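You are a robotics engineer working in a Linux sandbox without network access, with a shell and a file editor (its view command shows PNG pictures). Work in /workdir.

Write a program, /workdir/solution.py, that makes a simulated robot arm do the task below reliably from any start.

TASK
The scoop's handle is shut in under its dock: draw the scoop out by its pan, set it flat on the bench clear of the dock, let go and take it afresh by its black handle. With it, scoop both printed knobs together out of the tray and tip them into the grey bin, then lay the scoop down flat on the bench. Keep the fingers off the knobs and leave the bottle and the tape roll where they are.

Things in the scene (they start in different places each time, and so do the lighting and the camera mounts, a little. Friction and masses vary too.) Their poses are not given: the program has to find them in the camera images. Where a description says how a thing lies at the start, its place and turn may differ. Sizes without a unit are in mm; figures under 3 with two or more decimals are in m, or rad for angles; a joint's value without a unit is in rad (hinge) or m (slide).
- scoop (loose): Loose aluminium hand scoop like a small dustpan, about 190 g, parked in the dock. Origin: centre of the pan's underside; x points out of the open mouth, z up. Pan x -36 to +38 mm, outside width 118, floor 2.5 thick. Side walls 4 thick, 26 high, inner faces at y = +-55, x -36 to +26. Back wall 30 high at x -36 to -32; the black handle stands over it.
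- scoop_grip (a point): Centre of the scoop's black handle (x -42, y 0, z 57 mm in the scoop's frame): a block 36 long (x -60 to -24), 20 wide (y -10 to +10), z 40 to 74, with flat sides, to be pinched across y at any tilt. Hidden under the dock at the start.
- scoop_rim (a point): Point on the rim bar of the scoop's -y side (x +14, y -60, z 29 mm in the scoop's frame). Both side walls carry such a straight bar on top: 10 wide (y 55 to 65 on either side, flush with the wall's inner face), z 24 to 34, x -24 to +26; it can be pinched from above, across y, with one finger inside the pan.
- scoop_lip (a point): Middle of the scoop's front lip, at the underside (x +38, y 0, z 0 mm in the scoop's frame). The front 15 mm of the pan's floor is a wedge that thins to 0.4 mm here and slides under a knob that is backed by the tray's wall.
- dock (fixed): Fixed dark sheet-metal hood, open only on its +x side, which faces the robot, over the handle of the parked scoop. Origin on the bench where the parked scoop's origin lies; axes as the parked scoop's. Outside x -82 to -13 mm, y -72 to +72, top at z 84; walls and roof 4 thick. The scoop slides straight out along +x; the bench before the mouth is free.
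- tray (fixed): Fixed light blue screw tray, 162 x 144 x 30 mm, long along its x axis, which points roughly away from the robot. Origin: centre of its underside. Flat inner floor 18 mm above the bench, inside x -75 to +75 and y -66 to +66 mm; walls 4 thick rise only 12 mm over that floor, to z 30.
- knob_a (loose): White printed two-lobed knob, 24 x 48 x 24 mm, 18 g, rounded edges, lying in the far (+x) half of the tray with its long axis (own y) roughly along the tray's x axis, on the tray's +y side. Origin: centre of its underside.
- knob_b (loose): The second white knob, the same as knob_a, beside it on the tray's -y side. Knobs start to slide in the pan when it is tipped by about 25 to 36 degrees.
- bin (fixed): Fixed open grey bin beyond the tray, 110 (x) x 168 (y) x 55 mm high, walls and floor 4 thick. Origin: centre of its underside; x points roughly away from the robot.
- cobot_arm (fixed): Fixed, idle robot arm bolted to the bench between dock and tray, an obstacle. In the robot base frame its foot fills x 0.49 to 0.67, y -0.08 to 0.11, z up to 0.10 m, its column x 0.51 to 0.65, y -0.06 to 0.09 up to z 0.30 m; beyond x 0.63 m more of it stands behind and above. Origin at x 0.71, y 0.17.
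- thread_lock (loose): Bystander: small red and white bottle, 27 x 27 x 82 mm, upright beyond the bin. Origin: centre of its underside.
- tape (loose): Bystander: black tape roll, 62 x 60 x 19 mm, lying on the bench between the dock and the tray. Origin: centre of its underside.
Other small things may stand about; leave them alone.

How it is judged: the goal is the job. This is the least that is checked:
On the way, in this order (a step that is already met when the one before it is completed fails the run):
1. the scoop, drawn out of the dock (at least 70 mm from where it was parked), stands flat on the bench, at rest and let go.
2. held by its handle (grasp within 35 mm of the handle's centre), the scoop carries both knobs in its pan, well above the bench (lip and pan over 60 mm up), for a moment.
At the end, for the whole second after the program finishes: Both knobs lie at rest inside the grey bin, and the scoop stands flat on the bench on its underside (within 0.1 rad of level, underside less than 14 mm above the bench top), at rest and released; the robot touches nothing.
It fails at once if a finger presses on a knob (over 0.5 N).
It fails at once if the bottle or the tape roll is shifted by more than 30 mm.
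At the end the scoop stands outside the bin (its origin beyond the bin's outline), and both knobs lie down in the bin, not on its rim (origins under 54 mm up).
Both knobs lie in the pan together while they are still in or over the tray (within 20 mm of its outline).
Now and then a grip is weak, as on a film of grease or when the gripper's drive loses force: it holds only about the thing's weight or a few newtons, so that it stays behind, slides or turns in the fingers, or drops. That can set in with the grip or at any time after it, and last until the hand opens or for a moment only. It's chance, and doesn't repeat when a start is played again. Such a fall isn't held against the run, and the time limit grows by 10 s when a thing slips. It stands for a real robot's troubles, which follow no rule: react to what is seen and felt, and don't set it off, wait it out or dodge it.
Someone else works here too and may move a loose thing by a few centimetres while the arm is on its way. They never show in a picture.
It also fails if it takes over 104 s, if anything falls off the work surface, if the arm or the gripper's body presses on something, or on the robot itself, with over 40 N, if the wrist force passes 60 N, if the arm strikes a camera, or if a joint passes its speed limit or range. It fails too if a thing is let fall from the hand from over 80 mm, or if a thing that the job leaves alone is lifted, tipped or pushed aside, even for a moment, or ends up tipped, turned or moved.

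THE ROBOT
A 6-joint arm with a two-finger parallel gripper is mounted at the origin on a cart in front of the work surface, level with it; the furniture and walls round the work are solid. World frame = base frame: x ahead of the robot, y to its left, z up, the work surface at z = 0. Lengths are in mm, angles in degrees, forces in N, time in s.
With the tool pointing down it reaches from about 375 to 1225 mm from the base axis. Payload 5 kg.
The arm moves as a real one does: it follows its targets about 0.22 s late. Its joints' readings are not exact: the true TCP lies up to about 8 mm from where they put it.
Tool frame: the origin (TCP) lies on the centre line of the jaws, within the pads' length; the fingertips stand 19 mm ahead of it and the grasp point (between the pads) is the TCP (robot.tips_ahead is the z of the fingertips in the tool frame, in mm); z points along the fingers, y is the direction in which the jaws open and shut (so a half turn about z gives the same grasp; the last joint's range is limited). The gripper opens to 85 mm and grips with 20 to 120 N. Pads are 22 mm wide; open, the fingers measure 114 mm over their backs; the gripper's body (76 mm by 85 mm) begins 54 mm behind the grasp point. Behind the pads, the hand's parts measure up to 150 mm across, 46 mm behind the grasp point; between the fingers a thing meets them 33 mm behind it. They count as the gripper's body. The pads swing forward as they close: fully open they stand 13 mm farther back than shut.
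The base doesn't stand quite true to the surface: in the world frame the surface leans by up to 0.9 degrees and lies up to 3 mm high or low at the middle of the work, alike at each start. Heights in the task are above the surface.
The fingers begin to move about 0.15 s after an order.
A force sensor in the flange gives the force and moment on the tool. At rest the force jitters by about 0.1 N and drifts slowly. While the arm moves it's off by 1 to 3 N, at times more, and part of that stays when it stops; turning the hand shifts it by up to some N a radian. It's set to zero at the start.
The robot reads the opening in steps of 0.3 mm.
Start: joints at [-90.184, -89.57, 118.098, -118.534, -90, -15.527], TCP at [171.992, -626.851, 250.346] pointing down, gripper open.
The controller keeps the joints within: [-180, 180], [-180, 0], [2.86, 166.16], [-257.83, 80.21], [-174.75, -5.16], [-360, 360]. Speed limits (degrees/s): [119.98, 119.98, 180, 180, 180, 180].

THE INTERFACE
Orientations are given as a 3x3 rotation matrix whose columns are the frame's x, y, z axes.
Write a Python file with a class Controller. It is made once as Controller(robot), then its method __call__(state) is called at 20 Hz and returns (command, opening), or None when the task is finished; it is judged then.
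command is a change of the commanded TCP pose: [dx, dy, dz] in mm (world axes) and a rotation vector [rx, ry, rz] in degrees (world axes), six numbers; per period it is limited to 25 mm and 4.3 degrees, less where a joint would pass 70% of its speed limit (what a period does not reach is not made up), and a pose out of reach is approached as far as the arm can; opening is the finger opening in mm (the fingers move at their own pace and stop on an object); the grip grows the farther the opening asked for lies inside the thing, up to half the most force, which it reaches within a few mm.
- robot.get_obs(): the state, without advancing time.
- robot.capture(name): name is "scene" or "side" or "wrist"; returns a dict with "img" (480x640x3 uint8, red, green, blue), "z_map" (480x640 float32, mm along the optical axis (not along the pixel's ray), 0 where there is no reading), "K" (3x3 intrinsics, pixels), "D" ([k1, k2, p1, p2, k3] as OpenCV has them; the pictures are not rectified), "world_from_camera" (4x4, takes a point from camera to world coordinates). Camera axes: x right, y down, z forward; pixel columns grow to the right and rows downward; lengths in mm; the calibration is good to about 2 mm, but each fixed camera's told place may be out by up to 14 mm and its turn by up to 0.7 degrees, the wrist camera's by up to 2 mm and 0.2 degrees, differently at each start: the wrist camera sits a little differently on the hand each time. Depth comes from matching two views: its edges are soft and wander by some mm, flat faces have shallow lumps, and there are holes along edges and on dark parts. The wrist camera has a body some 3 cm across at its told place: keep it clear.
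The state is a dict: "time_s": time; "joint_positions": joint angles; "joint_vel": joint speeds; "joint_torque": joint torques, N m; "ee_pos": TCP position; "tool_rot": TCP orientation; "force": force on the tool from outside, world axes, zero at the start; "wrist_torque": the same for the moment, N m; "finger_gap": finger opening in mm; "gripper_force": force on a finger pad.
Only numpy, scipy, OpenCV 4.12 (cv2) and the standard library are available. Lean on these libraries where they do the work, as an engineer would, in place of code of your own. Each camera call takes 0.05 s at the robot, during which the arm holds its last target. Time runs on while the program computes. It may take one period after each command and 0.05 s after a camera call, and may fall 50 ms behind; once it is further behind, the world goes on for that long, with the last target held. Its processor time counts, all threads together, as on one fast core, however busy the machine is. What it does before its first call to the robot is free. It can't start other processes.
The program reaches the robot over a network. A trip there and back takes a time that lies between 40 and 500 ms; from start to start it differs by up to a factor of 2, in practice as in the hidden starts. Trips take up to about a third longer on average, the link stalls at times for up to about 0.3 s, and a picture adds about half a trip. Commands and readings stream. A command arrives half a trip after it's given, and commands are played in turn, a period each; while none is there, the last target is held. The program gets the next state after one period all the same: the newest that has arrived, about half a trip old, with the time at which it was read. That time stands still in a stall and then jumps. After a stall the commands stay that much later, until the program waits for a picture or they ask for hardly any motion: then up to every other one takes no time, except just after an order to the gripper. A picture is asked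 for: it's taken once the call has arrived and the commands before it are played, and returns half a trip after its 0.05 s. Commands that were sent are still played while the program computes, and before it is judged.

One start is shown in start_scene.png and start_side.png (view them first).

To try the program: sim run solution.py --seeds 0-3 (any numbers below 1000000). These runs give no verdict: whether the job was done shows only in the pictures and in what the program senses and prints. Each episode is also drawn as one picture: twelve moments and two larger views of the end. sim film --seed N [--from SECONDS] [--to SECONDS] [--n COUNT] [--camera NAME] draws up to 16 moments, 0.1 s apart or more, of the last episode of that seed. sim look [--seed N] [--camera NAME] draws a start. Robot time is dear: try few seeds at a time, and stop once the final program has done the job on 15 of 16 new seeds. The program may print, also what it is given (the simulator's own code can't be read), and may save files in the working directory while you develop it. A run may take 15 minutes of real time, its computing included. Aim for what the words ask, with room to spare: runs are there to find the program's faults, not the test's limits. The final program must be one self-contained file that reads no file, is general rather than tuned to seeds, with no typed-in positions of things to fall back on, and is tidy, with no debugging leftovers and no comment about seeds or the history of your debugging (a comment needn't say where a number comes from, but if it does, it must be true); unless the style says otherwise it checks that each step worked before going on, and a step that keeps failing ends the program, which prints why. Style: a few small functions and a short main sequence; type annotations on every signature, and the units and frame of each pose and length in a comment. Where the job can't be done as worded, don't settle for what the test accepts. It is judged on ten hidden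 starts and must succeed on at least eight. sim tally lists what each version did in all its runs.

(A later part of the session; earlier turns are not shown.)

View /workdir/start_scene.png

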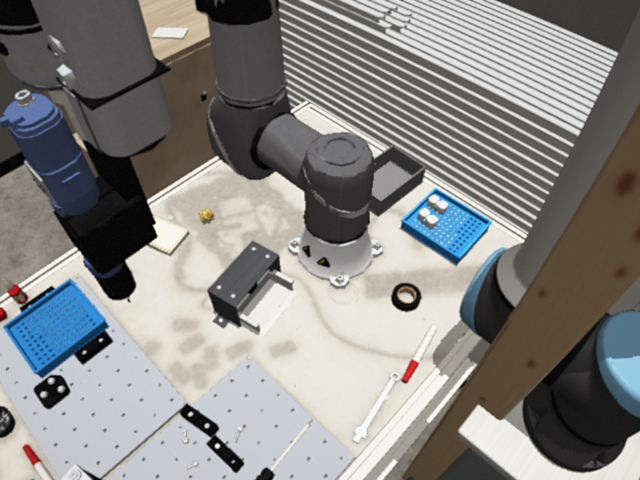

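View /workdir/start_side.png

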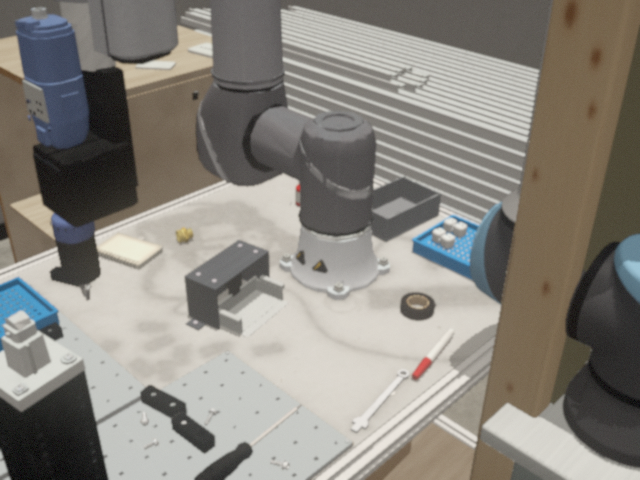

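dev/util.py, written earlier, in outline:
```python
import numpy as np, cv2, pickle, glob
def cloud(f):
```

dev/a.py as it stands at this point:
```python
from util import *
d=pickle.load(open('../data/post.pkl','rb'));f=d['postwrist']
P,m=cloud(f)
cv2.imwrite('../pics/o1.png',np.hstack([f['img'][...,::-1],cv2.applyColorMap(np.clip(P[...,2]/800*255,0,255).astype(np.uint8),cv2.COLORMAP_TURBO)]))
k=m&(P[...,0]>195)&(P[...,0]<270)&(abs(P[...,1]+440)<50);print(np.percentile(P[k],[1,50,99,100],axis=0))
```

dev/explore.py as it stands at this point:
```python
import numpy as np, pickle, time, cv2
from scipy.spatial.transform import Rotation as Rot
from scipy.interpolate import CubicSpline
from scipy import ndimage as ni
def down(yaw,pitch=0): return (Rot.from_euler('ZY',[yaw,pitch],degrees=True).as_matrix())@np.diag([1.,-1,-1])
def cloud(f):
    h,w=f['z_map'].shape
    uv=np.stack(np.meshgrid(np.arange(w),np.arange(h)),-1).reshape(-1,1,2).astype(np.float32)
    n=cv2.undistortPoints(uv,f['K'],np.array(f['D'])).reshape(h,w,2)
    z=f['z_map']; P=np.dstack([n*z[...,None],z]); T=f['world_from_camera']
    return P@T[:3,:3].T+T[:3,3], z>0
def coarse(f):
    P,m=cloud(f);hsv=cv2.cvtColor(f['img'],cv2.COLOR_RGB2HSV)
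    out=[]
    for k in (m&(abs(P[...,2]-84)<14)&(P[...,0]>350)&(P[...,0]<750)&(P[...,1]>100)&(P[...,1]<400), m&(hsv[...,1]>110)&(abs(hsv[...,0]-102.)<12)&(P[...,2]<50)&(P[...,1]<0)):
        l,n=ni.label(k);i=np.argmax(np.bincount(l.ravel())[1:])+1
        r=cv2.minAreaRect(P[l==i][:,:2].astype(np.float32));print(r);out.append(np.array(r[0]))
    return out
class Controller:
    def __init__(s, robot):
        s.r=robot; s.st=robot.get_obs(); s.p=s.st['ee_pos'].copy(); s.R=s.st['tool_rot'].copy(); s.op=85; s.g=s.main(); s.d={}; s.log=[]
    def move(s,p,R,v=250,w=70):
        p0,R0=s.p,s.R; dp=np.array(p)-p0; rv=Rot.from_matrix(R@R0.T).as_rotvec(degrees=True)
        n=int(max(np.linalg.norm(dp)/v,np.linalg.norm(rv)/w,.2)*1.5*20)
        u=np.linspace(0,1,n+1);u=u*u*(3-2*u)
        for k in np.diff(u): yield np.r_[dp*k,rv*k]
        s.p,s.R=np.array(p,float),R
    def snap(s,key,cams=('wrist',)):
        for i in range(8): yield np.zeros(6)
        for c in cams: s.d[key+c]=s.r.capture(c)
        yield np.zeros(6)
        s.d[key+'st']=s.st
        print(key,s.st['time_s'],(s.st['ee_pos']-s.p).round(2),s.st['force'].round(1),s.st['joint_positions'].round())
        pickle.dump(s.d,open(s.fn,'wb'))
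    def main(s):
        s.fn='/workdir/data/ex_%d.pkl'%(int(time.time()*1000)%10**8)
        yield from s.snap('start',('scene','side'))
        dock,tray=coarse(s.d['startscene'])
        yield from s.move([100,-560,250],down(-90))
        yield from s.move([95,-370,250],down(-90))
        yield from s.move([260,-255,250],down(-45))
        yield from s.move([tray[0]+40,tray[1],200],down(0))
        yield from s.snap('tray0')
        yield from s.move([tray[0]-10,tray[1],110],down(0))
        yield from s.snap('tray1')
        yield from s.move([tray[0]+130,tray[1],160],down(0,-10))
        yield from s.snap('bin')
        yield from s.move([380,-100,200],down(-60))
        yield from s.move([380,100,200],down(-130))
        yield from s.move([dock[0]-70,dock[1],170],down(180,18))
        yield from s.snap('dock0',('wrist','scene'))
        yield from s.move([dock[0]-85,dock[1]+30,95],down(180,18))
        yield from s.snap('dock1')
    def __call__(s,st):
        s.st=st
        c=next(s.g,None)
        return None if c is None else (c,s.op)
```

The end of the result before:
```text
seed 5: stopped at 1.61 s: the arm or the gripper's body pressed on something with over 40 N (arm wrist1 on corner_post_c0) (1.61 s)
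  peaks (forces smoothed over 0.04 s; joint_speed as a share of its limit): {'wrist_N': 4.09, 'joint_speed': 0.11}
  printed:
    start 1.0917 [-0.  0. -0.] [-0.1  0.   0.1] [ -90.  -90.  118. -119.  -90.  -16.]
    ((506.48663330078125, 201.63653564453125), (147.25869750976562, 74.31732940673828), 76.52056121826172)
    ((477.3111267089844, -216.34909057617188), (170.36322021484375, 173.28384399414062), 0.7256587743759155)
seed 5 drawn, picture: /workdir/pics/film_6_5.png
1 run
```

```bash
cd /workdir; python3 - <<'E'
s=open('dev/explore.py').read()
old=s[s.index("        yield from s.move([100,-560"):s.index("        yield from s.move([tray[0]+40")]
new='''        pol=lambda a,r,z:Rot.from_euler('z',a,degrees=True).apply([r,174,z])
        yield from s.move(pol(-101,627,250),down(-95))
        yield from s.move(pol(-101,300,220),down(-120))
        yield from s.move(pol(-85,300,220),down(-105))
        yield from s.move(pol(-62,310,220),down(-70))
'''
open('dev/explore.py','w').write(s.replace(old,new))
E
sim run dev/explore.py --seeds 5
```

```text
seed 5: ran (18.28 s)
  peaks (forces smoothed over 0.04 s; joint_speed as a share of its limit): {'wrist_N': 1.39, 'joint_speed': 0.54}
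  printed:
    start 1.0917 [-0.  0. -0.] [-0.1  0.   0.1] [ -90.  -90.  118. -119.  -90.  -16.]
    ((506.48663330078125, 201.63653564453125), (147.25869750976562, 74.31732940673828), 76.52056121826172)
    ((477.3111267089844, -216.34909057617188), (170.36322021484375, 173.28384399414062), 0.7256587743759155)
    tray0 7.35 [-0.18  0.02  0.01] [-2.  -2.9 -0.1] [ -41.  -96.  130. -124.  -90.  -41.]
    tray1 8.7083 [0.08 0.   0.14] [-1.1 -2.8  0.4] [ -45.  -93.  139. -136.  -90.  -45.]
    bin 10.325 [-0.24 -0.   -0.09] [-2.3 -2.7 -0.7] [ -38.  -87.  129. -140.  -84.  -38.]
    dock0 15.6417 [-0.  0. -0.] [ 1.6 -2.9  0.7] [   4. -107.  148. -149.  -91.  184.]
    dock1 16.8167 [ 0.04 -0.09  0.2 ] [ 1.7 -2.8  1.2] [   9.  -96.  152. -164.  -93.  189.]
seed 5 drawn, picture: /workdir/pics/film_7_5.png
1 run
```

```bash
cd /workdir/dev; cat > a.py <<'E'
from util import *
d=pickle.load(open(sorted(glob.glob('../data/ex_*'))[-1],'rb'))
def hv(f):
    P,m=cloud(f);h=cv2.applyColorMap(np.clip((P[...,2]+10)/110*255,0,255).astype(np.uint8),cv2.COLORMAP_TURBO);h[~m]=0
    return np.vstack([f['img'][...,::-1],h])
cv2.imwrite('../pics/o1.png',np.hstack([hv(d[k+'wrist']) for k in('tray0','tray1','bin')]))
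cv2.imwrite('../pics/o2.png',np.hstack([hv(d[k]) for k in('dock0wrist','dock1wrist','dock0scene')]))
E
python3 a.py
```

View /workdir/pics/o1.png

View /workdir/pics/o2.png

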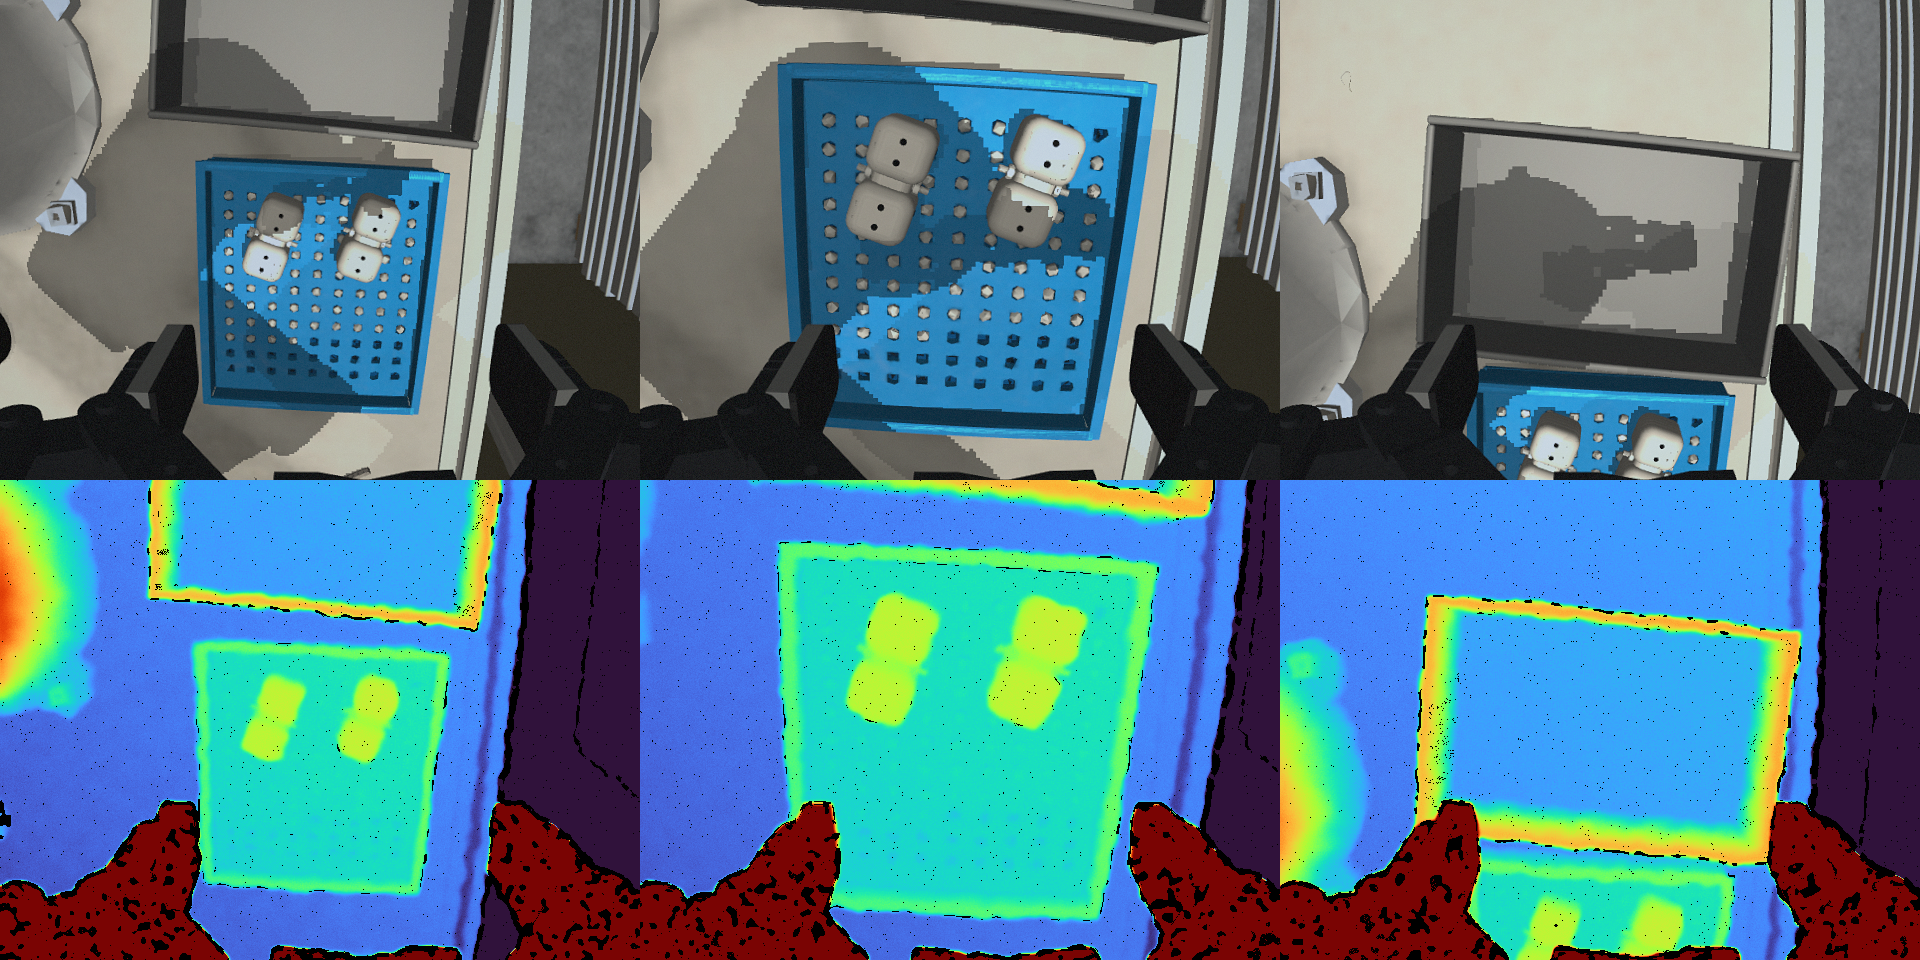

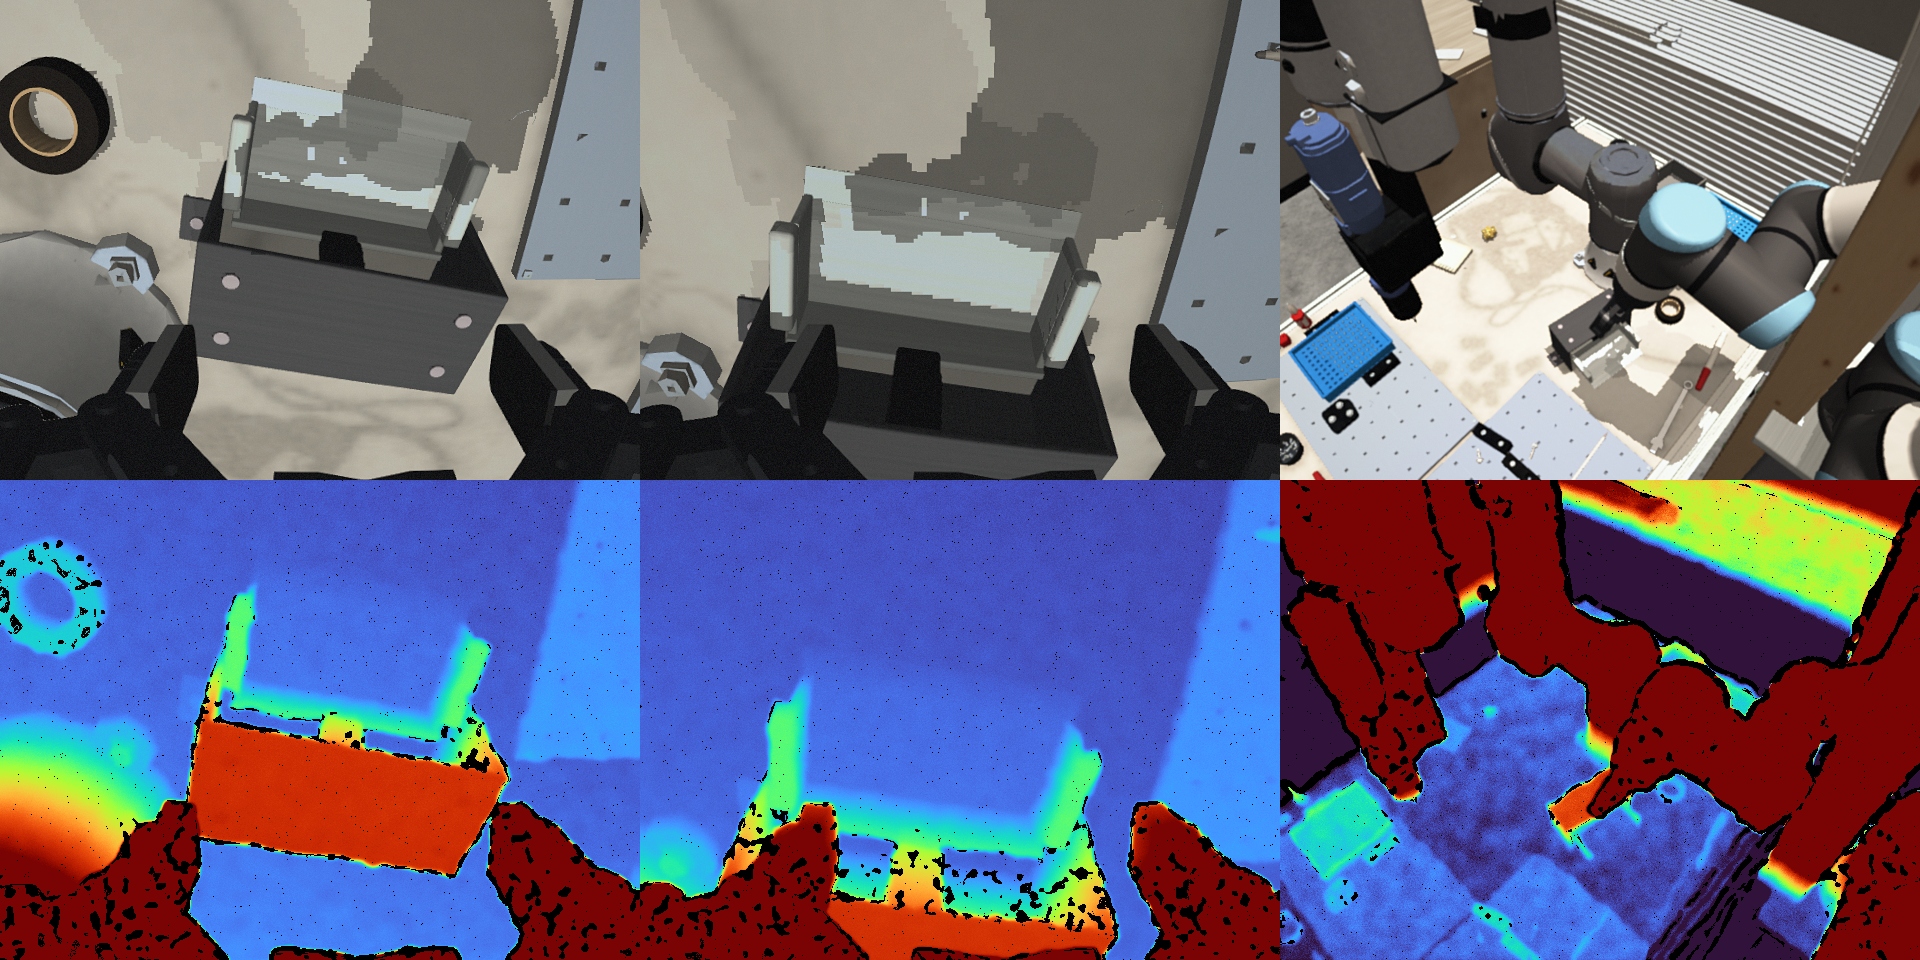

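```bash
cd /workdir; cat > dev/head.py <<'E'
"""Draw the scoop from its dock, scoop two knobs out of the tray and tip them into the bin.

Lengths are in mm, angles in degrees, forces in N. A pose is a 4x4 matrix and is in the world
(robot base) frame unless its comment names another. A thing's own frame is the task's.
"""
from collections.abc import Generator
from itertools import product
from typing import Any

import cv2
import numpy as np
from numpy.linalg import inv, norm
from scipy import ndimage
from scipy.optimize import least_squares
from scipy.spatial import cKDTree
from scipy.spatial.transform import Rotation

Array = np.ndarray
Steps = Generator[tuple[Array, float], None, Any]  # yields one (command, opening) per period


def boxes(*spans: tuple[float, ...]) -> Array:
    """(x0, x1, y0, y1, z0, z1) spans, each with its mirror image in y, as (n, 3, 2)."""
    mirrored = [(x0, x1, -y1, -y0, z0, z1) for x0, x1, y0, y1, z0, z1 in spans]
    return np.unique(np.array([*spans, *mirrored], float), axis=0).reshape(-1, 3, 2)


# Shapes in mm, each in its own frame. A box of no height is the bench round a fixed thing.
SCOOP = boxes((-32, 23, -55, 55, 0, 2.5), (23, 38, -59, 59, 0, 1.5), (-36, -32, -59, 59, 0, 30),
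              (-32, 26, 55, 59, 0, 26), (-24, 26, 55, 65, 24, 34), (-60, -24, -10, 10, 40, 74))
DOCK = boxes((-82, -13, -72, 72, 80, 84), (-82, -13, 68, 72, 0, 80), (-150, 150, -130, 130, 0, 0))
TRAY = boxes((-75, 75, -66, 66, 0, 18), (-81, 81, 66, 70, 0, 30), (75, 79, -66, 66, 0, 30),
             (-79, -75, -66, 66, 0, 30), (-120, 100, -90, 90, 0, 0))
BIN = boxes((-51, 51, -80, 80, 0, 4), (-55, 55, 80, 84, 0, 55), (51, 55, -80, 80, 0, 55),
            (-55, -51, -80, 80, 0, 55))


class Failed(Exception):
    """A step cannot be done; the program ends with this message."""


# ---------------------------------------------------------------- geometry

def pose(x: float = 0, y: float = 0, z: float = 0, yaw: float = 0, pitch: float = 0) -> Array:
    """Pose at (x, y, z) mm, turned by yaw about z, then by pitch about its y (x dips)."""
    result = np.eye(4)
    result[:3, :3] = Rotation.from_euler("ZY", [yaw, pitch], degrees=True).as_matrix()
    result[:3, 3] = x, y, z
    return result


def apply(frame: Array, points: Array) -> Array:
    """Points (mm) given in `frame`, expressed in that frame's parent."""
    return points @ frame[:3, :3].T + frame[:3, 3]


def heading(frame: Array) -> float:
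    """Yaw of a frame, -270 to 90 degrees, read from its y axis so that pitch has no effect."""
    side = frame[:3, 1]
    return (np.degrees(np.arctan2(-side[0], side[1])) + 270) % 360 - 270


# ---------------------------------------------------------------- perception

def cloud(picture: dict, stride: int) -> tuple[Array, Array]:
    """World points (mm) and RGB colours of every stride-th pixel that has a depth."""
    rows, cols = np.nonzero(picture["z_map"][::stride, ::stride] > 0)
    rows, cols = rows * stride, cols * stride
    pixels = np.column_stack([cols, rows]).astype(np.float32)[:, None]
    rays = cv2.undistortPoints(pixels, picture["K"], np.asarray(picture["D"]))[:, 0]
    points = np.column_stack([rays, np.ones(len(rays))]) * picture["z_map"][rows, cols, None]
    return apply(picture["world_from_camera"], points), picture["img"][rows, cols]


def top_marks(shape: Array) -> Array:
    """Nine points on the top of each box that stands off the bench (mm, shape's frame)."""
    shares = np.array(list(product((0.05, 0.5, 0.95), (0.05, 0.5, 0.95), (1,))))
    solid = shape[shape[:, 2, 1] > 0]
    return (solid[:, None, :, 0] + shares * np.diff(solid)[:, None, :, 0]).reshape(-1, 3)


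def search(points: Array, shape: Array, guesses: list[Array], reach: tuple[float, ...]) -> Array:
    """The guess, shifted by up to `reach` (x, y, z mm), whose top faces best meet the points."""
    cell, marks = 3.0, top_marks(shape)
    placed = np.array([apply(guess, marks) for guess in guesses])
    low = placed.min(axis=(0, 1)) - reach - 3 * cell
    size = ((placed.max(axis=(0, 1)) + reach + 3 * cell - low) / cell).astype(int)
    cells = np.rint((points - low) / cell).astype(int)
    empty = np.ones(size, bool)
    empty[tuple(cells[((cells >= 0) & (cells < size)).all(axis=1)].T)] = False
    miss = np.minimum(ndimage.distance_transform_edt(empty), 3).astype(np.float32).ravel()
    shifts = np.array(list(product(*(range(-int(r / cell), int(r / cell) + 1, 2) for r in reach))))
    strides = np.array([size[1] * size[2], size[2], 1])
    cost = np.array([miss[(shifts @ strides)[:, None] + index].sum(axis=1)
                     for index in np.rint((placed - low) / cell).astype(int) @ strides])
    best, shift = np.unravel_index(cost.argmin(), cost.shape)
    return pose(*shifts[shift] * cell) @ guesses[best]


def faces_towards(shape: Array, eye: Array) -> Array:
    """The faces of a shape that turn to `eye` (mm, shape's frame), as flat boxes."""
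    faces = []
    for box, axis, end in product(shape, range(3), range(2)):
        if (eye[axis] - box[axis, end]) * (2 * end - 1) > 0:
            faces.append(box.copy())
            faces[-1][axis] = box[axis, end]
    return np.array(faces)


def refine(points: Array, eye: Array, shape: Array, frame: Array) -> Array:
    """Pose of a shape after robust closest-point fitting to points seen from `eye` (world mm)."""
    def step(twist: Array) -> Array:
        result = pose(*twist[:3])
        result[:3, :3] = Rotation.from_rotvec(twist[3:], degrees=True).as_matrix()
        return result

    def offsets(twist: Array, local: Array, face: Array) -> Array:
        moved = apply(step(twist), local)
        return (moved - moved.clip(face[..., 0], face[..., 1])).ravel()

    local = apply(inv(frame), points)
    points = points[((local > shape[..., 0].min(0) - 12) & (local < shape[..., 1].max(0) + 12)).all(1)]
    points = points[::1 + len(points) // 2500]
    for gate in (9, 6, 4, 3, 2):
        faces = faces_towards(shape, apply(inv(frame), eye))
        local = apply(inv(frame), points)
        gaps = norm(local[:, None] - local[:, None].clip(faces[..., 0], faces[..., 1]), axis=2)
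        near = gaps.min(axis=1) < gate
        if near.sum() < 50:
            break
        fit = least_squares(offsets, np.zeros(6), args=(local[near], faces[gaps.argmin(axis=1)[near]]),
                            loss="soft_l1", f_scale=gate / 4, max_nfev=5)
        frame = frame @ inv(step(fit.x))
    return frame


def support(points: Array, shape: Array, frame: Array) -> float:
    """Share of the shape's top marks that have a point within 4 mm."""
    gaps, _ = cKDTree(points).query(apply(frame, top_marks(shape)), distance_upper_bound=4)
    return float(np.isfinite(gaps).mean())


def outlines(points: Array) -> list[tuple[Array, Array]]:
    """Pose (on z = 0, x along the long side) and size (mm) of each clump of points from above."""
    cells = ((points[:, :2] - points[:, :2].min(axis=0)) / 6).astype(int)
    taken = np.zeros(cells.max(axis=0) + 1, bool)
    taken[tuple(cells.T)] = True
    labels = ndimage.label(taken)[0][tuple(cells.T)]
    found = []
    for label in np.flatnonzero(np.bincount(labels) > 150):
        centre, size, angle = cv2.minAreaRect(points[labels == label, :2].astype(np.float32))
        found.append((pose(*centre, yaw=angle + 90 * (size[1] > size[0])), np.sort(size)[::-1]))
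    return found


def levelled(picture: dict) -> tuple[Array, Array]:
    """A fixed camera's points and colours over the work area, z as height above the bench (mm)."""
    points, colours = cloud(picture, 1)
    keep = (points[:, 0] > 250) & (points[:, 0] < 800) & (abs(points[:, 1]) < 400)
    points, colours = points[keep], colours[keep]
    low = points[abs(points[:, 2]) < 30][::20]
    plane = least_squares(lambda p: low[:, :2] @ p[:2] + p[2] - low[:, 2],
                          [0, 0, np.median(low[:, 2])], loss="cauchy", f_scale=2).x
    points[:, 2] -= points[:, :2] @ plane[:2] + plane[2]
    return points, colours
E
cat > dev/b.py <<'E'
exec(open('/workdir/dev/head.py').read())
import pickle,glob,time
np.set_printoptions(precision=2,suppress=True,linewidth=150)
def show(T): return np.r_[T[:3,3],Rotation.from_matrix(T[:3,:3]).as_euler('ZYX',degrees=True)]
for f in sorted(glob.glob('../data/start_*'))+sorted(glob.glob('../data/ex_*'))[-1:]:
    d=pickle.load(open(f,'rb'));p=d.get('scene') or d['startscene'];t=time.process_time()
    P,C=levelled(p);C=C.astype(int)
    print([(show(a)[[0,1,3]],s) for a,s in outlines(P[abs(P[:,2]-84)<8])])
    print('   ',[(show(a)[[0,1,3]],s) for a,s in outlines(P[(C[:,2]>1.6*C[:,0]+10)&(abs(P[:,2]-24)<12)])],time.process_time()-t)
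for k,S,g in (('tray0',TRAY,pose(470,-216)),('tray1',TRAY,pose(470,-216)),('tray0',BIN,pose(630,-230)),('bin',BIN,pose(630,-230)),('dock0',DOCK,pose(460,212,0,167)),('dock1',DOCK,pose(460,212,0,167)),('dock0',SCOOP,pose(460,212,0,167)),('dock1',SCOOP,pose(460,212,0,167))):
    p=d[k+'wrist'];t=time.process_time();P,_=cloud(p,2);t1=time.process_time()
    T=search(P,S,[g@pose(yaw=a) for a in range(-20,21,4)],(42,42,12));t2=time.process_time()
    T2=refine(P,p['world_from_camera'][:3,3],S,T);t3=time.process_time()
    print(k,show(T),show(T2),round(support(P,S,T2),2),np.diff([t,t1,t2,t3,time.process_time()]))
    im=p['img'][...,::-1].copy();W=inv(p['world_from_camera'])@T2
    for b in S:
        if b[2,1]==0: continue
        c=np.array(list(product(*b)))
        for i,j in product(range(8),repeat=2):
            if i<j and (c[i]!=c[j]).sum()==1 and c[i,2]==c[j,2]==b[2,1]:
                u=cv2.projectPoints(apply(W,np.linspace(c[i],c[j],8)),np.zeros(3),np.zeros(3),p['K'],np.array(p['D']))[0]
                cv2.polylines(im,[(u*16).astype(np.int32)],False,(0,0,255),1,cv2.LINE_AA,4)
    globals().setdefault('ims',[]).append(im)
cv2.imwrite('../pics/o1.png',np.vstack([np.hstack([ims[1],ims[3],ims[4]]),np.hstack([ims[0],ims[6],ims[7]])]))
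E
cd dev; OMP_NUM_THREADS=1 OPENBLAS_NUM_THREADS=1 python3 b.py
```

View /workdir/pics/o1.png

```text
[(array([559.83,  50.68,  40.3 ]), array([121.45,  45.73])), (array([608.2 , 225.79,  98.89]), array([144.08,  64.91]))]
    [(array([ 442.06, -228.47,    6.28]), array([162.81, 159.45]))] 0.12602375199999993
[(array([561.71,  56.82,  31.45]), array([120.46,  40.94])), (array([664.57, 256.06,  98.14]), array([144.14,  68.13]))]
    [(array([ 487.46, -227.53,    0.87]), array([168.62, 159.2 ]))] 0.10779592599999999
[(array([547.35,  58.99,  44.29]), array([124.03,  54.14])), (array([586.98, 231.1 ,  80.74]), array([140.49,  65.78]))]
    [(array([ 467.96, -185.44,  174.39]), array([169.32, 161.06]))] 0.09988307500000004
[(array([537.04,  41.66,  48.94]), array([113.82,  44.26])), (array([622.78, 237.06,  87.32]), array([143.75,  68.19]))]
    [(array([ 482.75, -244.37,  174.64]), array([169.14, 159.61]))] 0.097879826
[(array([504.32, 203.66,  78.25]), array([143.34,  68.94])), (array([561.69,  44.69,  44.11]), array([129.33,  58.79]))]
    [(array([ 475.59, -209.06,  177.33]), array([167.01, 159.94]))] 0.08097964099999988
tray0 [ 470. -210.    6.   -4.    0.    0.] [ 469.41 -209.06    7.02   -2.76   -1.14   -1.09] 1.0 [0.01 0.02 0.04 0.02]
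tray1 [ 470. -210.    6.    0.    0.    0.] [ 469.32 -209.46    6.72   -2.95   -1.11   -1.11] 0.84 [0.01 0.02 0.05 0.02]
tray0 [ 624. -212.    6.   -4.    0.    0.] [ 626.08 -213.49   10.18   -5.36   -1.2    -1.02] 0.6 [0.01 0.03 0.04 0.02]
bin [ 624. -212.    6.   -8.    0.    0.] [ 626.42 -212.47   10.12   -5.56   -1.22   -0.93] 0.93 [0.01 0.03 0.04 0.02]
dock0 [454. 218.   6. 167.   0.   0.] [455.67 214.76   2.41 168.38   1.39   0.2 ] 0.89 [0.01 0.01 0.04 0.02]
dock1 [424. 248.   0. 147.   0.   0.] [420.62 233.96   1.   157.95   1.43  -0.13] 0.26 [0.01 0.01 0.04 0.02]
dock0 [454. 212.   0. 167.   0.   0.] [454.26 212.56   2.3  168.87   1.36   0.32] 0.85 [0.01 0.03 0.05 0.02]
dock1 [454. 212.   0. 167.   0.   0.] [454.03 212.7    1.75 168.77   1.2    0.2 ] 0.89 [0.01 0.02 0.04 0.02]
```

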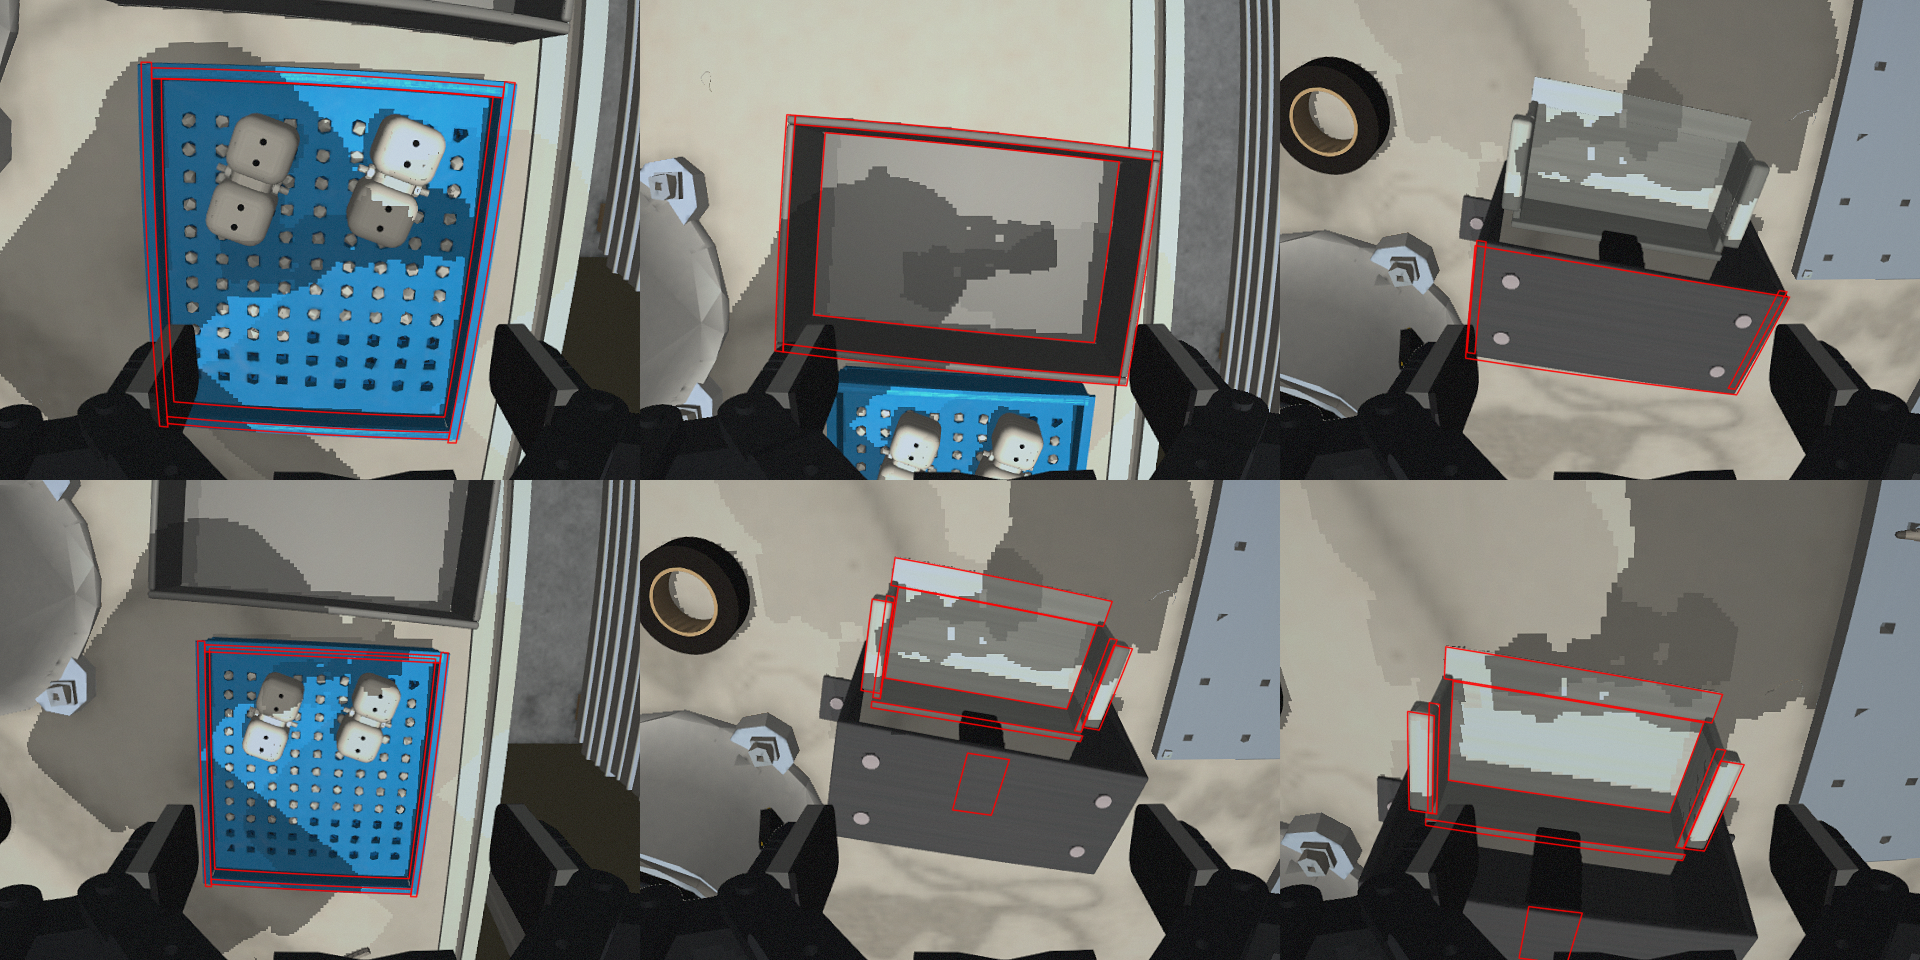

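```bash
cd /workdir; python3 - <<'E'
s=open('dev/head.py').read()
s=s.replace('''TRAY = boxes((-75, 75, -66, 66, 0, 18), (-81, 81, 66, 70, 0, 30), (75, 79, -66, 66, 0, 30),
             (-79, -75, -66, 66, 0, 30), (-120, 100, -90, 90, 0, 0))''','''TRAY = boxes((-75, 75, -66, 66, 0, 18), (-81, 81, 66, 72, 0, 30), (75, 81, -66, 66, 0, 30),
             (-81, -75, -66, 66, 0, 30), (-120, 100, -90, 90, 0, 0))''')
s=s.replace('''    """A step cannot be done; the program ends with this message."""
''','''    """A step cannot be done; the program ends with this message."""


class Slipped(Exception):
    """The scoop has moved in the fingers or left them."""
''')
s=s.replace("from scipy.spatial.transform import Rotation","from scipy.spatial.transform import Rotation, Slerp")
s+='''

def sight_dock_and_tray(picture: dict) -> tuple[Array, Array]:
    """Rough poses of the dock (left of the idle cobot) and the tray (right of it)."""
    points, colours = levelled(picture)
    blue = colours[:, 2] > 1.6 * colours[:, 0] + 10
    roofs = outlines(points[(abs(points[:, 2] - 84) < 8) & (points[:, 1] > 110)])
    trays = outlines(points[(abs(points[:, 2] - 24) < 12) & (points[:, 1] < -80) & blue])
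    if not roofs or not trays:
        raise Failed("the scene camera does not show both the dock and the tray")
    roof = min(roofs, key=lambda found: norm(found[1] - (144, 69)))[0]
    tray = min(trays, key=lambda found: norm(found[1] - (162, 144)))[0]
    return (pose(*roof[:3, 3], yaw=heading(roof) % 180 - 270) @ pose(47.5),
            pose(*tray[:3, 3], yaw=(heading(tray) + 45) % 90 - 45))


def locate(view: View, shape: Array, guesses: list[Array], reach: tuple[float, ...]) -> Array | None:
    """Pose of a shape within `reach` (x, y, z mm) of a guess, or None if it is not there."""
    frame = refine(view.points, view.eye, shape, search(view.points, shape, guesses, reach))
    return frame if support(view.points, shape, frame) > 0.55 else None


def within(view: View, frame: Array, span: tuple[float, ...]) -> Array:
    """The points seen in a box (x0, x1, y0, y1, z0, z1 mm) of `frame`, in that frame."""
    local = apply(inv(frame), view.points)
    return local[((local > span[::2]) & (local < span[1::2])).all(axis=1)]


def count_knobs(points: Array) -> int:
    """Number of knobs, from the area that their points (mm) cover from above."""
    return round(len(np.unique(points[:, :2] // 2, axis=0)) * 4 / KNOB_AREA)


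# ---------------------------------------------------------------- arm

class Arm:
    """Moves the hand frame: origin at the TCP, x to the camera's side, z up the wrist."""

    def __init__(self, robot: Any) -> None:
        self.robot = robot
        self.state = robot.get_obs()
        self.target = pose(*self.state["ee_pos"])  # commanded hand pose
        self.target[:3, :3] = self.state["tool_rot"] * (1, -1, -1)
        self.mount = inv(self.target) @ robot.capture("wrist")["world_from_camera"]  # hand frame
        self.opening = 85.0
        self.held: Array | None = None  # scoop pose in the hand frame, while held by its handle

    def step(self, target: Array) -> Steps:
        """Command a hand pose for one period."""
        turn = Rotation.from_matrix(target[:3, :3] @ self.target[:3, :3].T).as_rotvec(degrees=True)
        shift = target[:3, 3] - self.target[:3, 3]
        self.target = target
        yield np.r_[shift, turn], self.opening
        if self.held is not None and self.state["finger_gap"] < 14:
            raise Slipped("the scoop left the fingers")

    def wait(self, seconds: float, until: Callable[[], bool] = lambda: False) -> Steps:
        """Hold still for this long, or until the condition is met."""
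        for _ in range(round(seconds / PERIOD)):
            if until():
                return
            yield from self.step(self.target)

    def move(self, *goals: Array, speed: float = 250, turn: float = 65, part: Array = np.eye(4)) -> Steps:
        """Take `part` (a pose in the hand frame) through the goals, at mm/s and degrees/s."""
        stops = np.array([self.target @ part, *goals])
        turns = Rotation.from_matrix(stops[:, :3, :3])
        legs = np.maximum(norm(np.diff(stops[:, :3, 3], axis=0), axis=1) / speed,
                          np.degrees((turns[1:] * turns[:-1].inv()).magnitude()) / turn)
        times = np.r_[0, np.cumsum(legs + 1e-3)]
        clock = np.arange(-2 * PERIOD, times[-1] + 4 * PERIOD, PERIOD).clip(0, times[-1])
        places = np.column_stack([np.interp(clock, times, axis) for axis in stops[:, :3, 3].T])
        places = ndimage.uniform_filter1d(places, 7, axis=0, mode="nearest")
        clock = ndimage.uniform_filter1d(clock, 7, mode="nearest").clip(0, times[-1])
        for place, rotation in zip(places, Slerp(times, turns)(clock).as_matrix()):
            target = pose(*place)
            target[:3, :3] = rotation
            yield from self.step(target @ inv(part))

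    def travel(self, goal: Array) -> Steps:
        """Move the hand to a pose; between the bench's halves, in front of the idle cobot."""
        start, route = self.target, []
        if start[1, 3] * goal[1, 3] < 0:
            route = [pose(start[0, 3], start[1, 3], max(start[2, 3], TRAVEL_Z), heading(start))]
            route[0][:3, :3] = start[:3, :3]
            for share, side in ((0.25, start), (0.75, goal)):
                yaw = heading(start) + share * (heading(goal) - heading(start))
                route.append(pose(375, np.sign(side[1, 3]) * 100, TRAVEL_Z, yaw, HANDLE_TILT))
        yield from self.move(*route, goal)

    def touch_down(self, depth: float) -> Steps:
        """Lower the hand by up to `depth` mm until it bears on something; True if it does."""
        yield from self.wait(0.6)
        free = self.state["force"][2]
        for _ in range(round(depth / CREEP)):
            if self.state["force"][2] - free > TOUCH:
                return True
            yield from self.step(pose(z=-CREEP) @ self.target)
        return False

    def grasp(self, width: float) -> Steps:
        """Close the fingers; True if they stop on something `width` mm wide."""
        self.opening = 0.0
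        yield from self.wait(2.5, lambda: self.state["finger_gap"] < width + 2)
        yield from self.wait(0.2)
        return abs(self.state["finger_gap"] - width) < 4

    def release(self) -> Steps:
        """Open the fingers to the width at which they approach the scoop."""
        self.held, self.opening = None, APPROACH_GAP
        yield from self.wait(2.5, lambda: self.state["finger_gap"] > APPROACH_GAP - 8)

    def look(self) -> Steps:
        """Let the arm settle and return the wrist camera's View."""
        yield from self.wait(0.3)
        picture = self.robot.capture("wrist")
        camera = picture["world_from_camera"]
        return View(cloud(picture, 2)[0], camera[:3, 3], camera @ inv(self.mount))


# ---------------------------------------------------------------- steps of the job

def leave_home(arm: Arm) -> Steps:
    """Turn away from the bench's corner post, fold the arm in and swing past inside the post."""
    def folded(swing: float, reach: float, z: float, yaw: float) -> Array:
        return pose(yaw=swing) @ pose(reach, 174, z, yaw)  # the wrist is 174 mm left of the arm

    yield from arm.move(folded(-101, 627, 250, 6), folded(-101, 290, 220, -20),
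                        folded(-82, 290, 220, -20), folded(-62, 310, 220, -8))


def inspect(arm: Arm, name: str, shape: Array, guess: Array, viewpoint: Array) -> Steps:
    """Pose of a fixed thing and the View of it, seen from `viewpoint` (hand pose, thing's frame)."""
    for _ in range(TRIES):
        yield from arm.travel(guess @ viewpoint)
        view = yield from arm.look()
        found = locate(view, shape, [guess @ pose(yaw=a) for a in range(-20, 21, 4)], (42, 42, 12))
        if found is not None:
            return found, view
        viewpoint = pose(z=25) @ viewpoint
    raise Failed(f"the {name} is not to be seen")


def find_scoop(view: View, near: Array) -> Array | None:
    """Pose of the loose scoop, upright or tipped, some centimetres at most from `near`."""
    level = pose(*near[:3, 3], yaw=heading(near))
    found = locate(view, SCOOP, [level @ pose(yaw=a) for a in range(-40, 41, 5)], (60, 60, 12))
    return found


def approach(arm: Arm, scoop: Array, grasp: Array) -> Steps:
    """Hover over a grasp (hand pose, scoop's frame) until the scoop is seen to stay put there."""
    yield from arm.release()
    for _ in range(TRIES):
        yield from arm.travel(scoop @ grasp @ pose(z=HOVER))
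        expected, scoop = scoop, find_scoop((yield from arm.look()), scoop)
        if scoop is None:
            raise Failed("the scoop is not to be seen")
        if norm((scoop @ grasp - expected @ grasp)[:3, 3]) < 10:
            return scoop
    raise Failed("the scoop does not stay put")


def draw_out(arm: Arm, dock: Array, view: View) -> Steps:
    """Pull the scoop from the dock by its rim and let go; returns the pose it stands at."""
    in_the_way = within(view, dock, (90, 220, -80, 80, 8, 100))[:, 0]
    room = np.sort(np.r_[in_the_way, [220] * 20])[19] - 55
    distance = np.clip(min(dock[0, 3] - 420, room), 90, 150)
    scoop = find_scoop(view, dock)
    for _ in range(TRIES + 1):
        if scoop is None:
            raise Failed("the scoop is not to be seen at its dock")
        if (inv(dock) @ scoop)[0, 3] > 80:
            return scoop
        scoop = yield from approach(arm, scoop, RIM)
        yield from arm.move(scoop @ RIM @ pose(z=HOVER - 15), scoop @ RIM, speed=90)
        if (yield from arm.grasp(10)):
            drawn = scoop @ pose(distance - (inv(dock) @ scoop)[0, 3])
            yield from arm.move(scoop @ pose(z=1.5) @ RIM, drawn @ pose(z=1.5) @ RIM, speed=80)
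            yield from arm.move(drawn @ RIM)
            scoop = drawn
        yield from arm.release()
        yield from arm.move(arm.target @ pose(z=HOVER), scoop @ pose(-10, 0, 150, pitch=8))
        scoop = find_scoop((yield from arm.look()), scoop @ pose(-40))
    raise Failed("the scoop does not come out of its dock")


def check_grip(arm: Arm) -> Steps:
    """Measure the scoop's pose in the hand anew and return the View; Slipped if it sits badly."""
    view = yield from arm.look()
    nominal = view.hand @ inv(HANDLE)
    turned = [nominal @ GRIP @ pose(pitch=a) @ inv(GRIP) for a in range(-30, 76, 5)]
    scoop = locate(view, SCOOP, turned, (18, 18, 18))
    if scoop is None:
        raise Slipped("the scoop is not in the hand")
    arm.held = inv(view.hand) @ scoop
    error = inv(nominal) @ scoop
    if np.degrees(Rotation.from_matrix(error[:3, :3]).magnitude()) > 10 or norm((error @ GRIP - GRIP)[:3, 3]) > 10:
        raise Slipped("the scoop has moved in the fingers")
    return view


def take_handle(arm: Arm, scoop: Array) -> Steps:
    """Grasp the scoop by its handle, lift it and check the grip."""
    scoop = yield from approach(arm, scoop, HANDLE)
    yield from arm.move(scoop @ HANDLE @ pose(z=HOVER - 15), scoop @ HANDLE, speed=90)
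    closed = yield from arm.grasp(20)
    arm.held = inv(HANDLE)
    if not closed:
        raise Slipped("the fingers missed the handle")
    yield from arm.move(pose(z=15) @ arm.target, speed=60)
    yield from check_grip(arm)
    return scoop


def knobs_in_pan(arm: Arm) -> Steps:
    """Check the grip and count the knobs in the pan."""
    view = yield from check_grip(arm)
    return count_knobs(within(view, view.hand @ arm.held, (-22, 55, -52, 52, 16, 36)))


def sweep_tray(arm: Arm, tray: Array) -> Steps:
    """Slide the lip along the tray's floor under the knobs, up to the far wall, and lift."""
    floor = tray @ pose(z=18)
    yield from arm.travel(floor @ pose(-15, 0, 70) @ inv(arm.held @ LIP))
    view = yield from check_grip(arm)
    lip = arm.held @ LIP
    knobs = within(view, floor, (-70, 70, -63, 63, 16, 30))
    start, side = -30.0, 0.0
    if len(knobs) > 100:
        low, high = np.percentile(knobs, (0.5, 99.5), axis=0)
        start, side = np.clip(low[0] - 12, -35, -5), np.clip((low[1] + high[1]) / 2, -3, 3)
    pitch = np.degrees(np.arctan2(17, 75 + start))  # keeps the pan above the near wall
    yield from arm.move(floor @ pose(start, side, 25, pitch=pitch),
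                        floor @ pose(start, side, 3, pitch=pitch), speed=100, part=lip)
    if not (yield from arm.touch_down(9)):
        raise Slipped("the lip does not meet the tray's floor")
    level = (inv(floor) @ arm.target @ lip)[2, 3]
    yield from arm.move(floor @ pose(15, side, level, pitch=7), floor @ pose(72, side, level, pitch=5),
                        speed=35, turn=20, part=lip)
    yield from arm.move(floor @ pose(70, side, 6, pitch=0), floor @ pose(62, side, 24, pitch=-8),
                        floor @ pose(30, side, 30, pitch=-8), speed=60, turn=25, part=lip)


def tip_into(arm: Arm, tray: Array, box: Array) -> Steps:
    """Carry the loaded pan over the bin, tip it with the lip low inside, and raise it again."""
    lip = arm.held @ LIP
    yield from arm.move(tray @ pose(45, 0, 88, pitch=-8), box @ pose(-10, 0, 88, pitch=-8),
                        speed=160, part=lip)
    yield from arm.move(box @ pose(-10, 0, 70, pitch=10), box @ pose(-15, 0, 40, pitch=48),
                        speed=80, turn=45, part=lip)
    yield from arm.wait(0.5)
    yield from arm.move(box @ pose(-20, 0, 75, pitch=48), speed=60, part=lip)
    yield from arm.move(box @ pose(-40, 0, 90, pitch=20), tray @ pose(30, 0, 90), part=lip)


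def set_down(arm: Arm, spot: Array) -> Steps:
    """Stand the scoop at the pose `spot`, let go and back off."""
    yield from arm.travel(spot @ pose(z=75) @ HANDLE)
    yield from check_grip(arm)
    yield from arm.move(spot @ pose(z=3), speed=100, part=arm.held)
    yield from arm.touch_down(8)
    yield from arm.release()
    yield from arm.move(arm.target @ pose(z=HOVER))


def job(arm: Arm) -> Steps:
    """The main sequence."""
    dock, tray = sight_dock_and_tray(arm.robot.capture("scene"))
    yield from leave_home(arm)
    tray, _ = yield from inspect(arm, "tray", TRAY, tray, pose(0, -8, 135))
    box, _ = yield from inspect(arm, "bin", BIN, tray @ pose(160), BIN_VIEW)
    dock, view = yield from inspect(arm, "dock", DOCK, dock, pose(10, 0, 190, pitch=10))
    scoop = yield from draw_out(arm, dock, view)
    spot = yield from take_handle(arm, scoop)
    yield from sweep_tray(arm, tray)
    print((yield from knobs_in_pan(arm)))
    yield from tip_into(arm, tray, box)
    print((yield from knobs_in_pan(arm)))
    yield from set_down(arm, spot)
    find_scoop((yield from arm.look()), spot)
    box, view = yield from inspect(arm, "bin", BIN, box, BIN_VIEW)
    print(count_knobs(within(view, box, (-47, 47, -76, 76, 18, 54))))


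class Controller:
    """Plays the job one period at a time."""

    def __init__(self, robot: Any) -> None:
        self.arm = Arm(robot)
        self.steps = job(self.arm)

    def __call__(self, state: dict) -> tuple[Array, float] | None:
        self.arm.state = state
        try:
            return next(self.steps, None)
        except (Failed, Slipped) as reason:
            print(f"Stopped: {reason}.")
            return None
'''
s=s.replace("from collections.abc import Generator","from collections.abc import Callable, Generator").replace("from typing import Any","from typing import Any, NamedTuple")
s=s.replace('''# ---------------------------------------------------------------- perception
''','''# Poses in the scoop's frame.
LIP = pose(38)
GRIP = pose(-42, 0, 57)
HANDLE_TILT = -15
HANDLE = GRIP @ pose(pitch=HANDLE_TILT)  # hand on the handle, leaning back so the camera sees ahead
RIM = pose(16, -60, 31, pitch=18)  # hand on the rim bar, leaning away from the dock
BIN_VIEW = pose(-30, -8, 165, pitch=-10)  # hand pose in the bin's frame

PERIOD = 0.05  # s
TRIES = 3
TRAVEL_Z = 145  # mm, TCP height between the bench's halves
HOVER = 55  # mm, back along the fingers from a grasp
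APPROACH_GAP = 48.0  # mm
CREEP = 0.15  # mm per period when feeling for a surface
TOUCH = 2.5  # N
KNOB_AREA = 1000  # mm^2, a knob from above


class View(NamedTuple):
    """A wrist picture: world points (mm), the camera's place (mm) and the hand's pose."""
    points: Array
    eye: Array
    hand: Array


# ---------------------------------------------------------------- perception
''')
open('solution.py','w').write(s)
E
cat > dev/tail.py <<'E'

# ---- development logging
import pickle as _pk, time as _tm, sys as _sys
np.set_printoptions(precision=1,suppress=True,linewidth=170)
def _show(T): return None if T is None else np.r_[T[:3,3],Rotation.from_matrix(T[:3,:3]).as_euler('ZYX',degrees=True)]
_C=Controller;_L=dict(st=[],pics=[]);_now=[0]
_sup=support;_last=[0]
def support(*a):
    _last[0]=_sup(*a);return _last[0]
_loc=locate
def locate(view,shape,g,r):
    t=_tm.process_time();T=_loc(view,shape,g,r)
    nm={id(SCOOP):'scoop',id(DOCK):'dock',id(TRAY):'tray',id(BIN):'bin'}.get(id(shape));who=_sys._getframe(1).f_code.co_name
    if 'grip' in who or 'held' in who: print('%5.1f'%_now[0],'held',_show(None if T is None else inv(GRIP)@HANDLE@inv(view.hand)@T@GRIP),'%.2f'%_last[0])
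    else: print('%5.1f'%_now[0],nm,_show(T),'%.2f'%_last[0],'cpu %.2f'%(_tm.process_time()-t))
    return T
_ck=count_knobs
def count_knobs(p):
    print('      area',len(np.unique(p[:,:2]//2,axis=0))*4);return _ck(p)
class _R:
    def __init__(s,r): s.r=r
    def get_obs(s): return s.r.get_obs()
    def capture(s,n):
        p=s.r.capture(n);_L['pics'].append((_now[0],n,p));return p
class Controller(_C):
    def __init__(s,robot):
        s.fn='/workdir/data/run_%d.pkl'%(int(_tm.time()*1000)%10**9);print(s.fn);super().__init__(_R(robot));s.n=0
    def __call__(s,st):
        _now[0]=st['time_s'];g=s.steps;names=[]
        out=super().__call__(st)
        while g is not None and getattr(g,'gi_frame',None): names.append(g.gi_code.co_name);g=g.gi_yieldfrom
        _L['st'].append((dict(st),s.arm.target,'/'.join(names[1:-1])))
        if out is None or (_SAVE and len(_L['st'])%100==0): _pk.dump(_L if out is None else dict(st=_L['st']),open(s.fn,'wb'))
        return out
_SAVE=True
E
cat > dev/run.sh <<'E'
cd /workdir; cat solution.py dev/tail.py $2 > dev/dbg.py; sim run dev/dbg.py --seeds $1
E
sh dev/run.sh 5
```

```text
seed 5: ran (55.13 s, 0.28 s of it while the program computed)
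  peaks (forces smoothed over 0.04 s; joint_speed as a share of its limit): {'wrist_N': 31.54, 'joint_speed': 0.55}
  printed:
    /workdir/data/run_217613818.pkl
      5.5 tray [ 469.2 -209.4    6.8   -2.9   -1.1   -1.1] 0.93 cpu 0.15
      6.9 bin [ 626.3 -212.7   10.3   -5.8   -1.1   -0.9] 1.00 cpu 0.14
     11.1 dock [456.7 215.    2.6 167.9   1.4   0.3] 1.00 cpu 0.12
     11.1 scoop [453.9 213.2   2.5 168.3   1.4   0.4] 0.82 cpu 0.16
     12.6 scoop [453.7 213.7   1.5 169.    1.3   0.1] 0.83 cpu 0.16
     18.3 scoop [369.4 230.    0.8 168.9   1.2   0.3] 0.97 cpu 0.16
     19.7 scoop [368.3 229.7   0.6 168.8   1.4   0.5] 0.94 cpu 0.15
     22.6 held [-0.9 -0.7 -0.7  0.3 -0.1  0. ] 0.96
     26.7 held [-1.3 -0.6 -2.2 -0.1  4.9 -0. ] 0.96
     34.6 held [-1.4 -0.7 -2.2  0.   4.8  0. ] 0.94
          area 2440
    2
     40.5 held [-1.3 -0.7 -2.2  0.1  5.  -0. ] 0.94
          area 0
    0
     44.4 held [-1.4 -0.6 -2.2 -0.   4.9 -0. ] 0.94
     49.2 scoop [366.3 230.2   0.5 169.    1.5   0.6] 0.92 cpu 0.10
     53.4 bin [ 626.1 -212.7   10.3   -5.7   -1.1   -0.9] 0.93 cpu 0.09
          area 1912
    2
seed 5 drawn, picture: /workdir/pics/film_8_5.png
1 run
```

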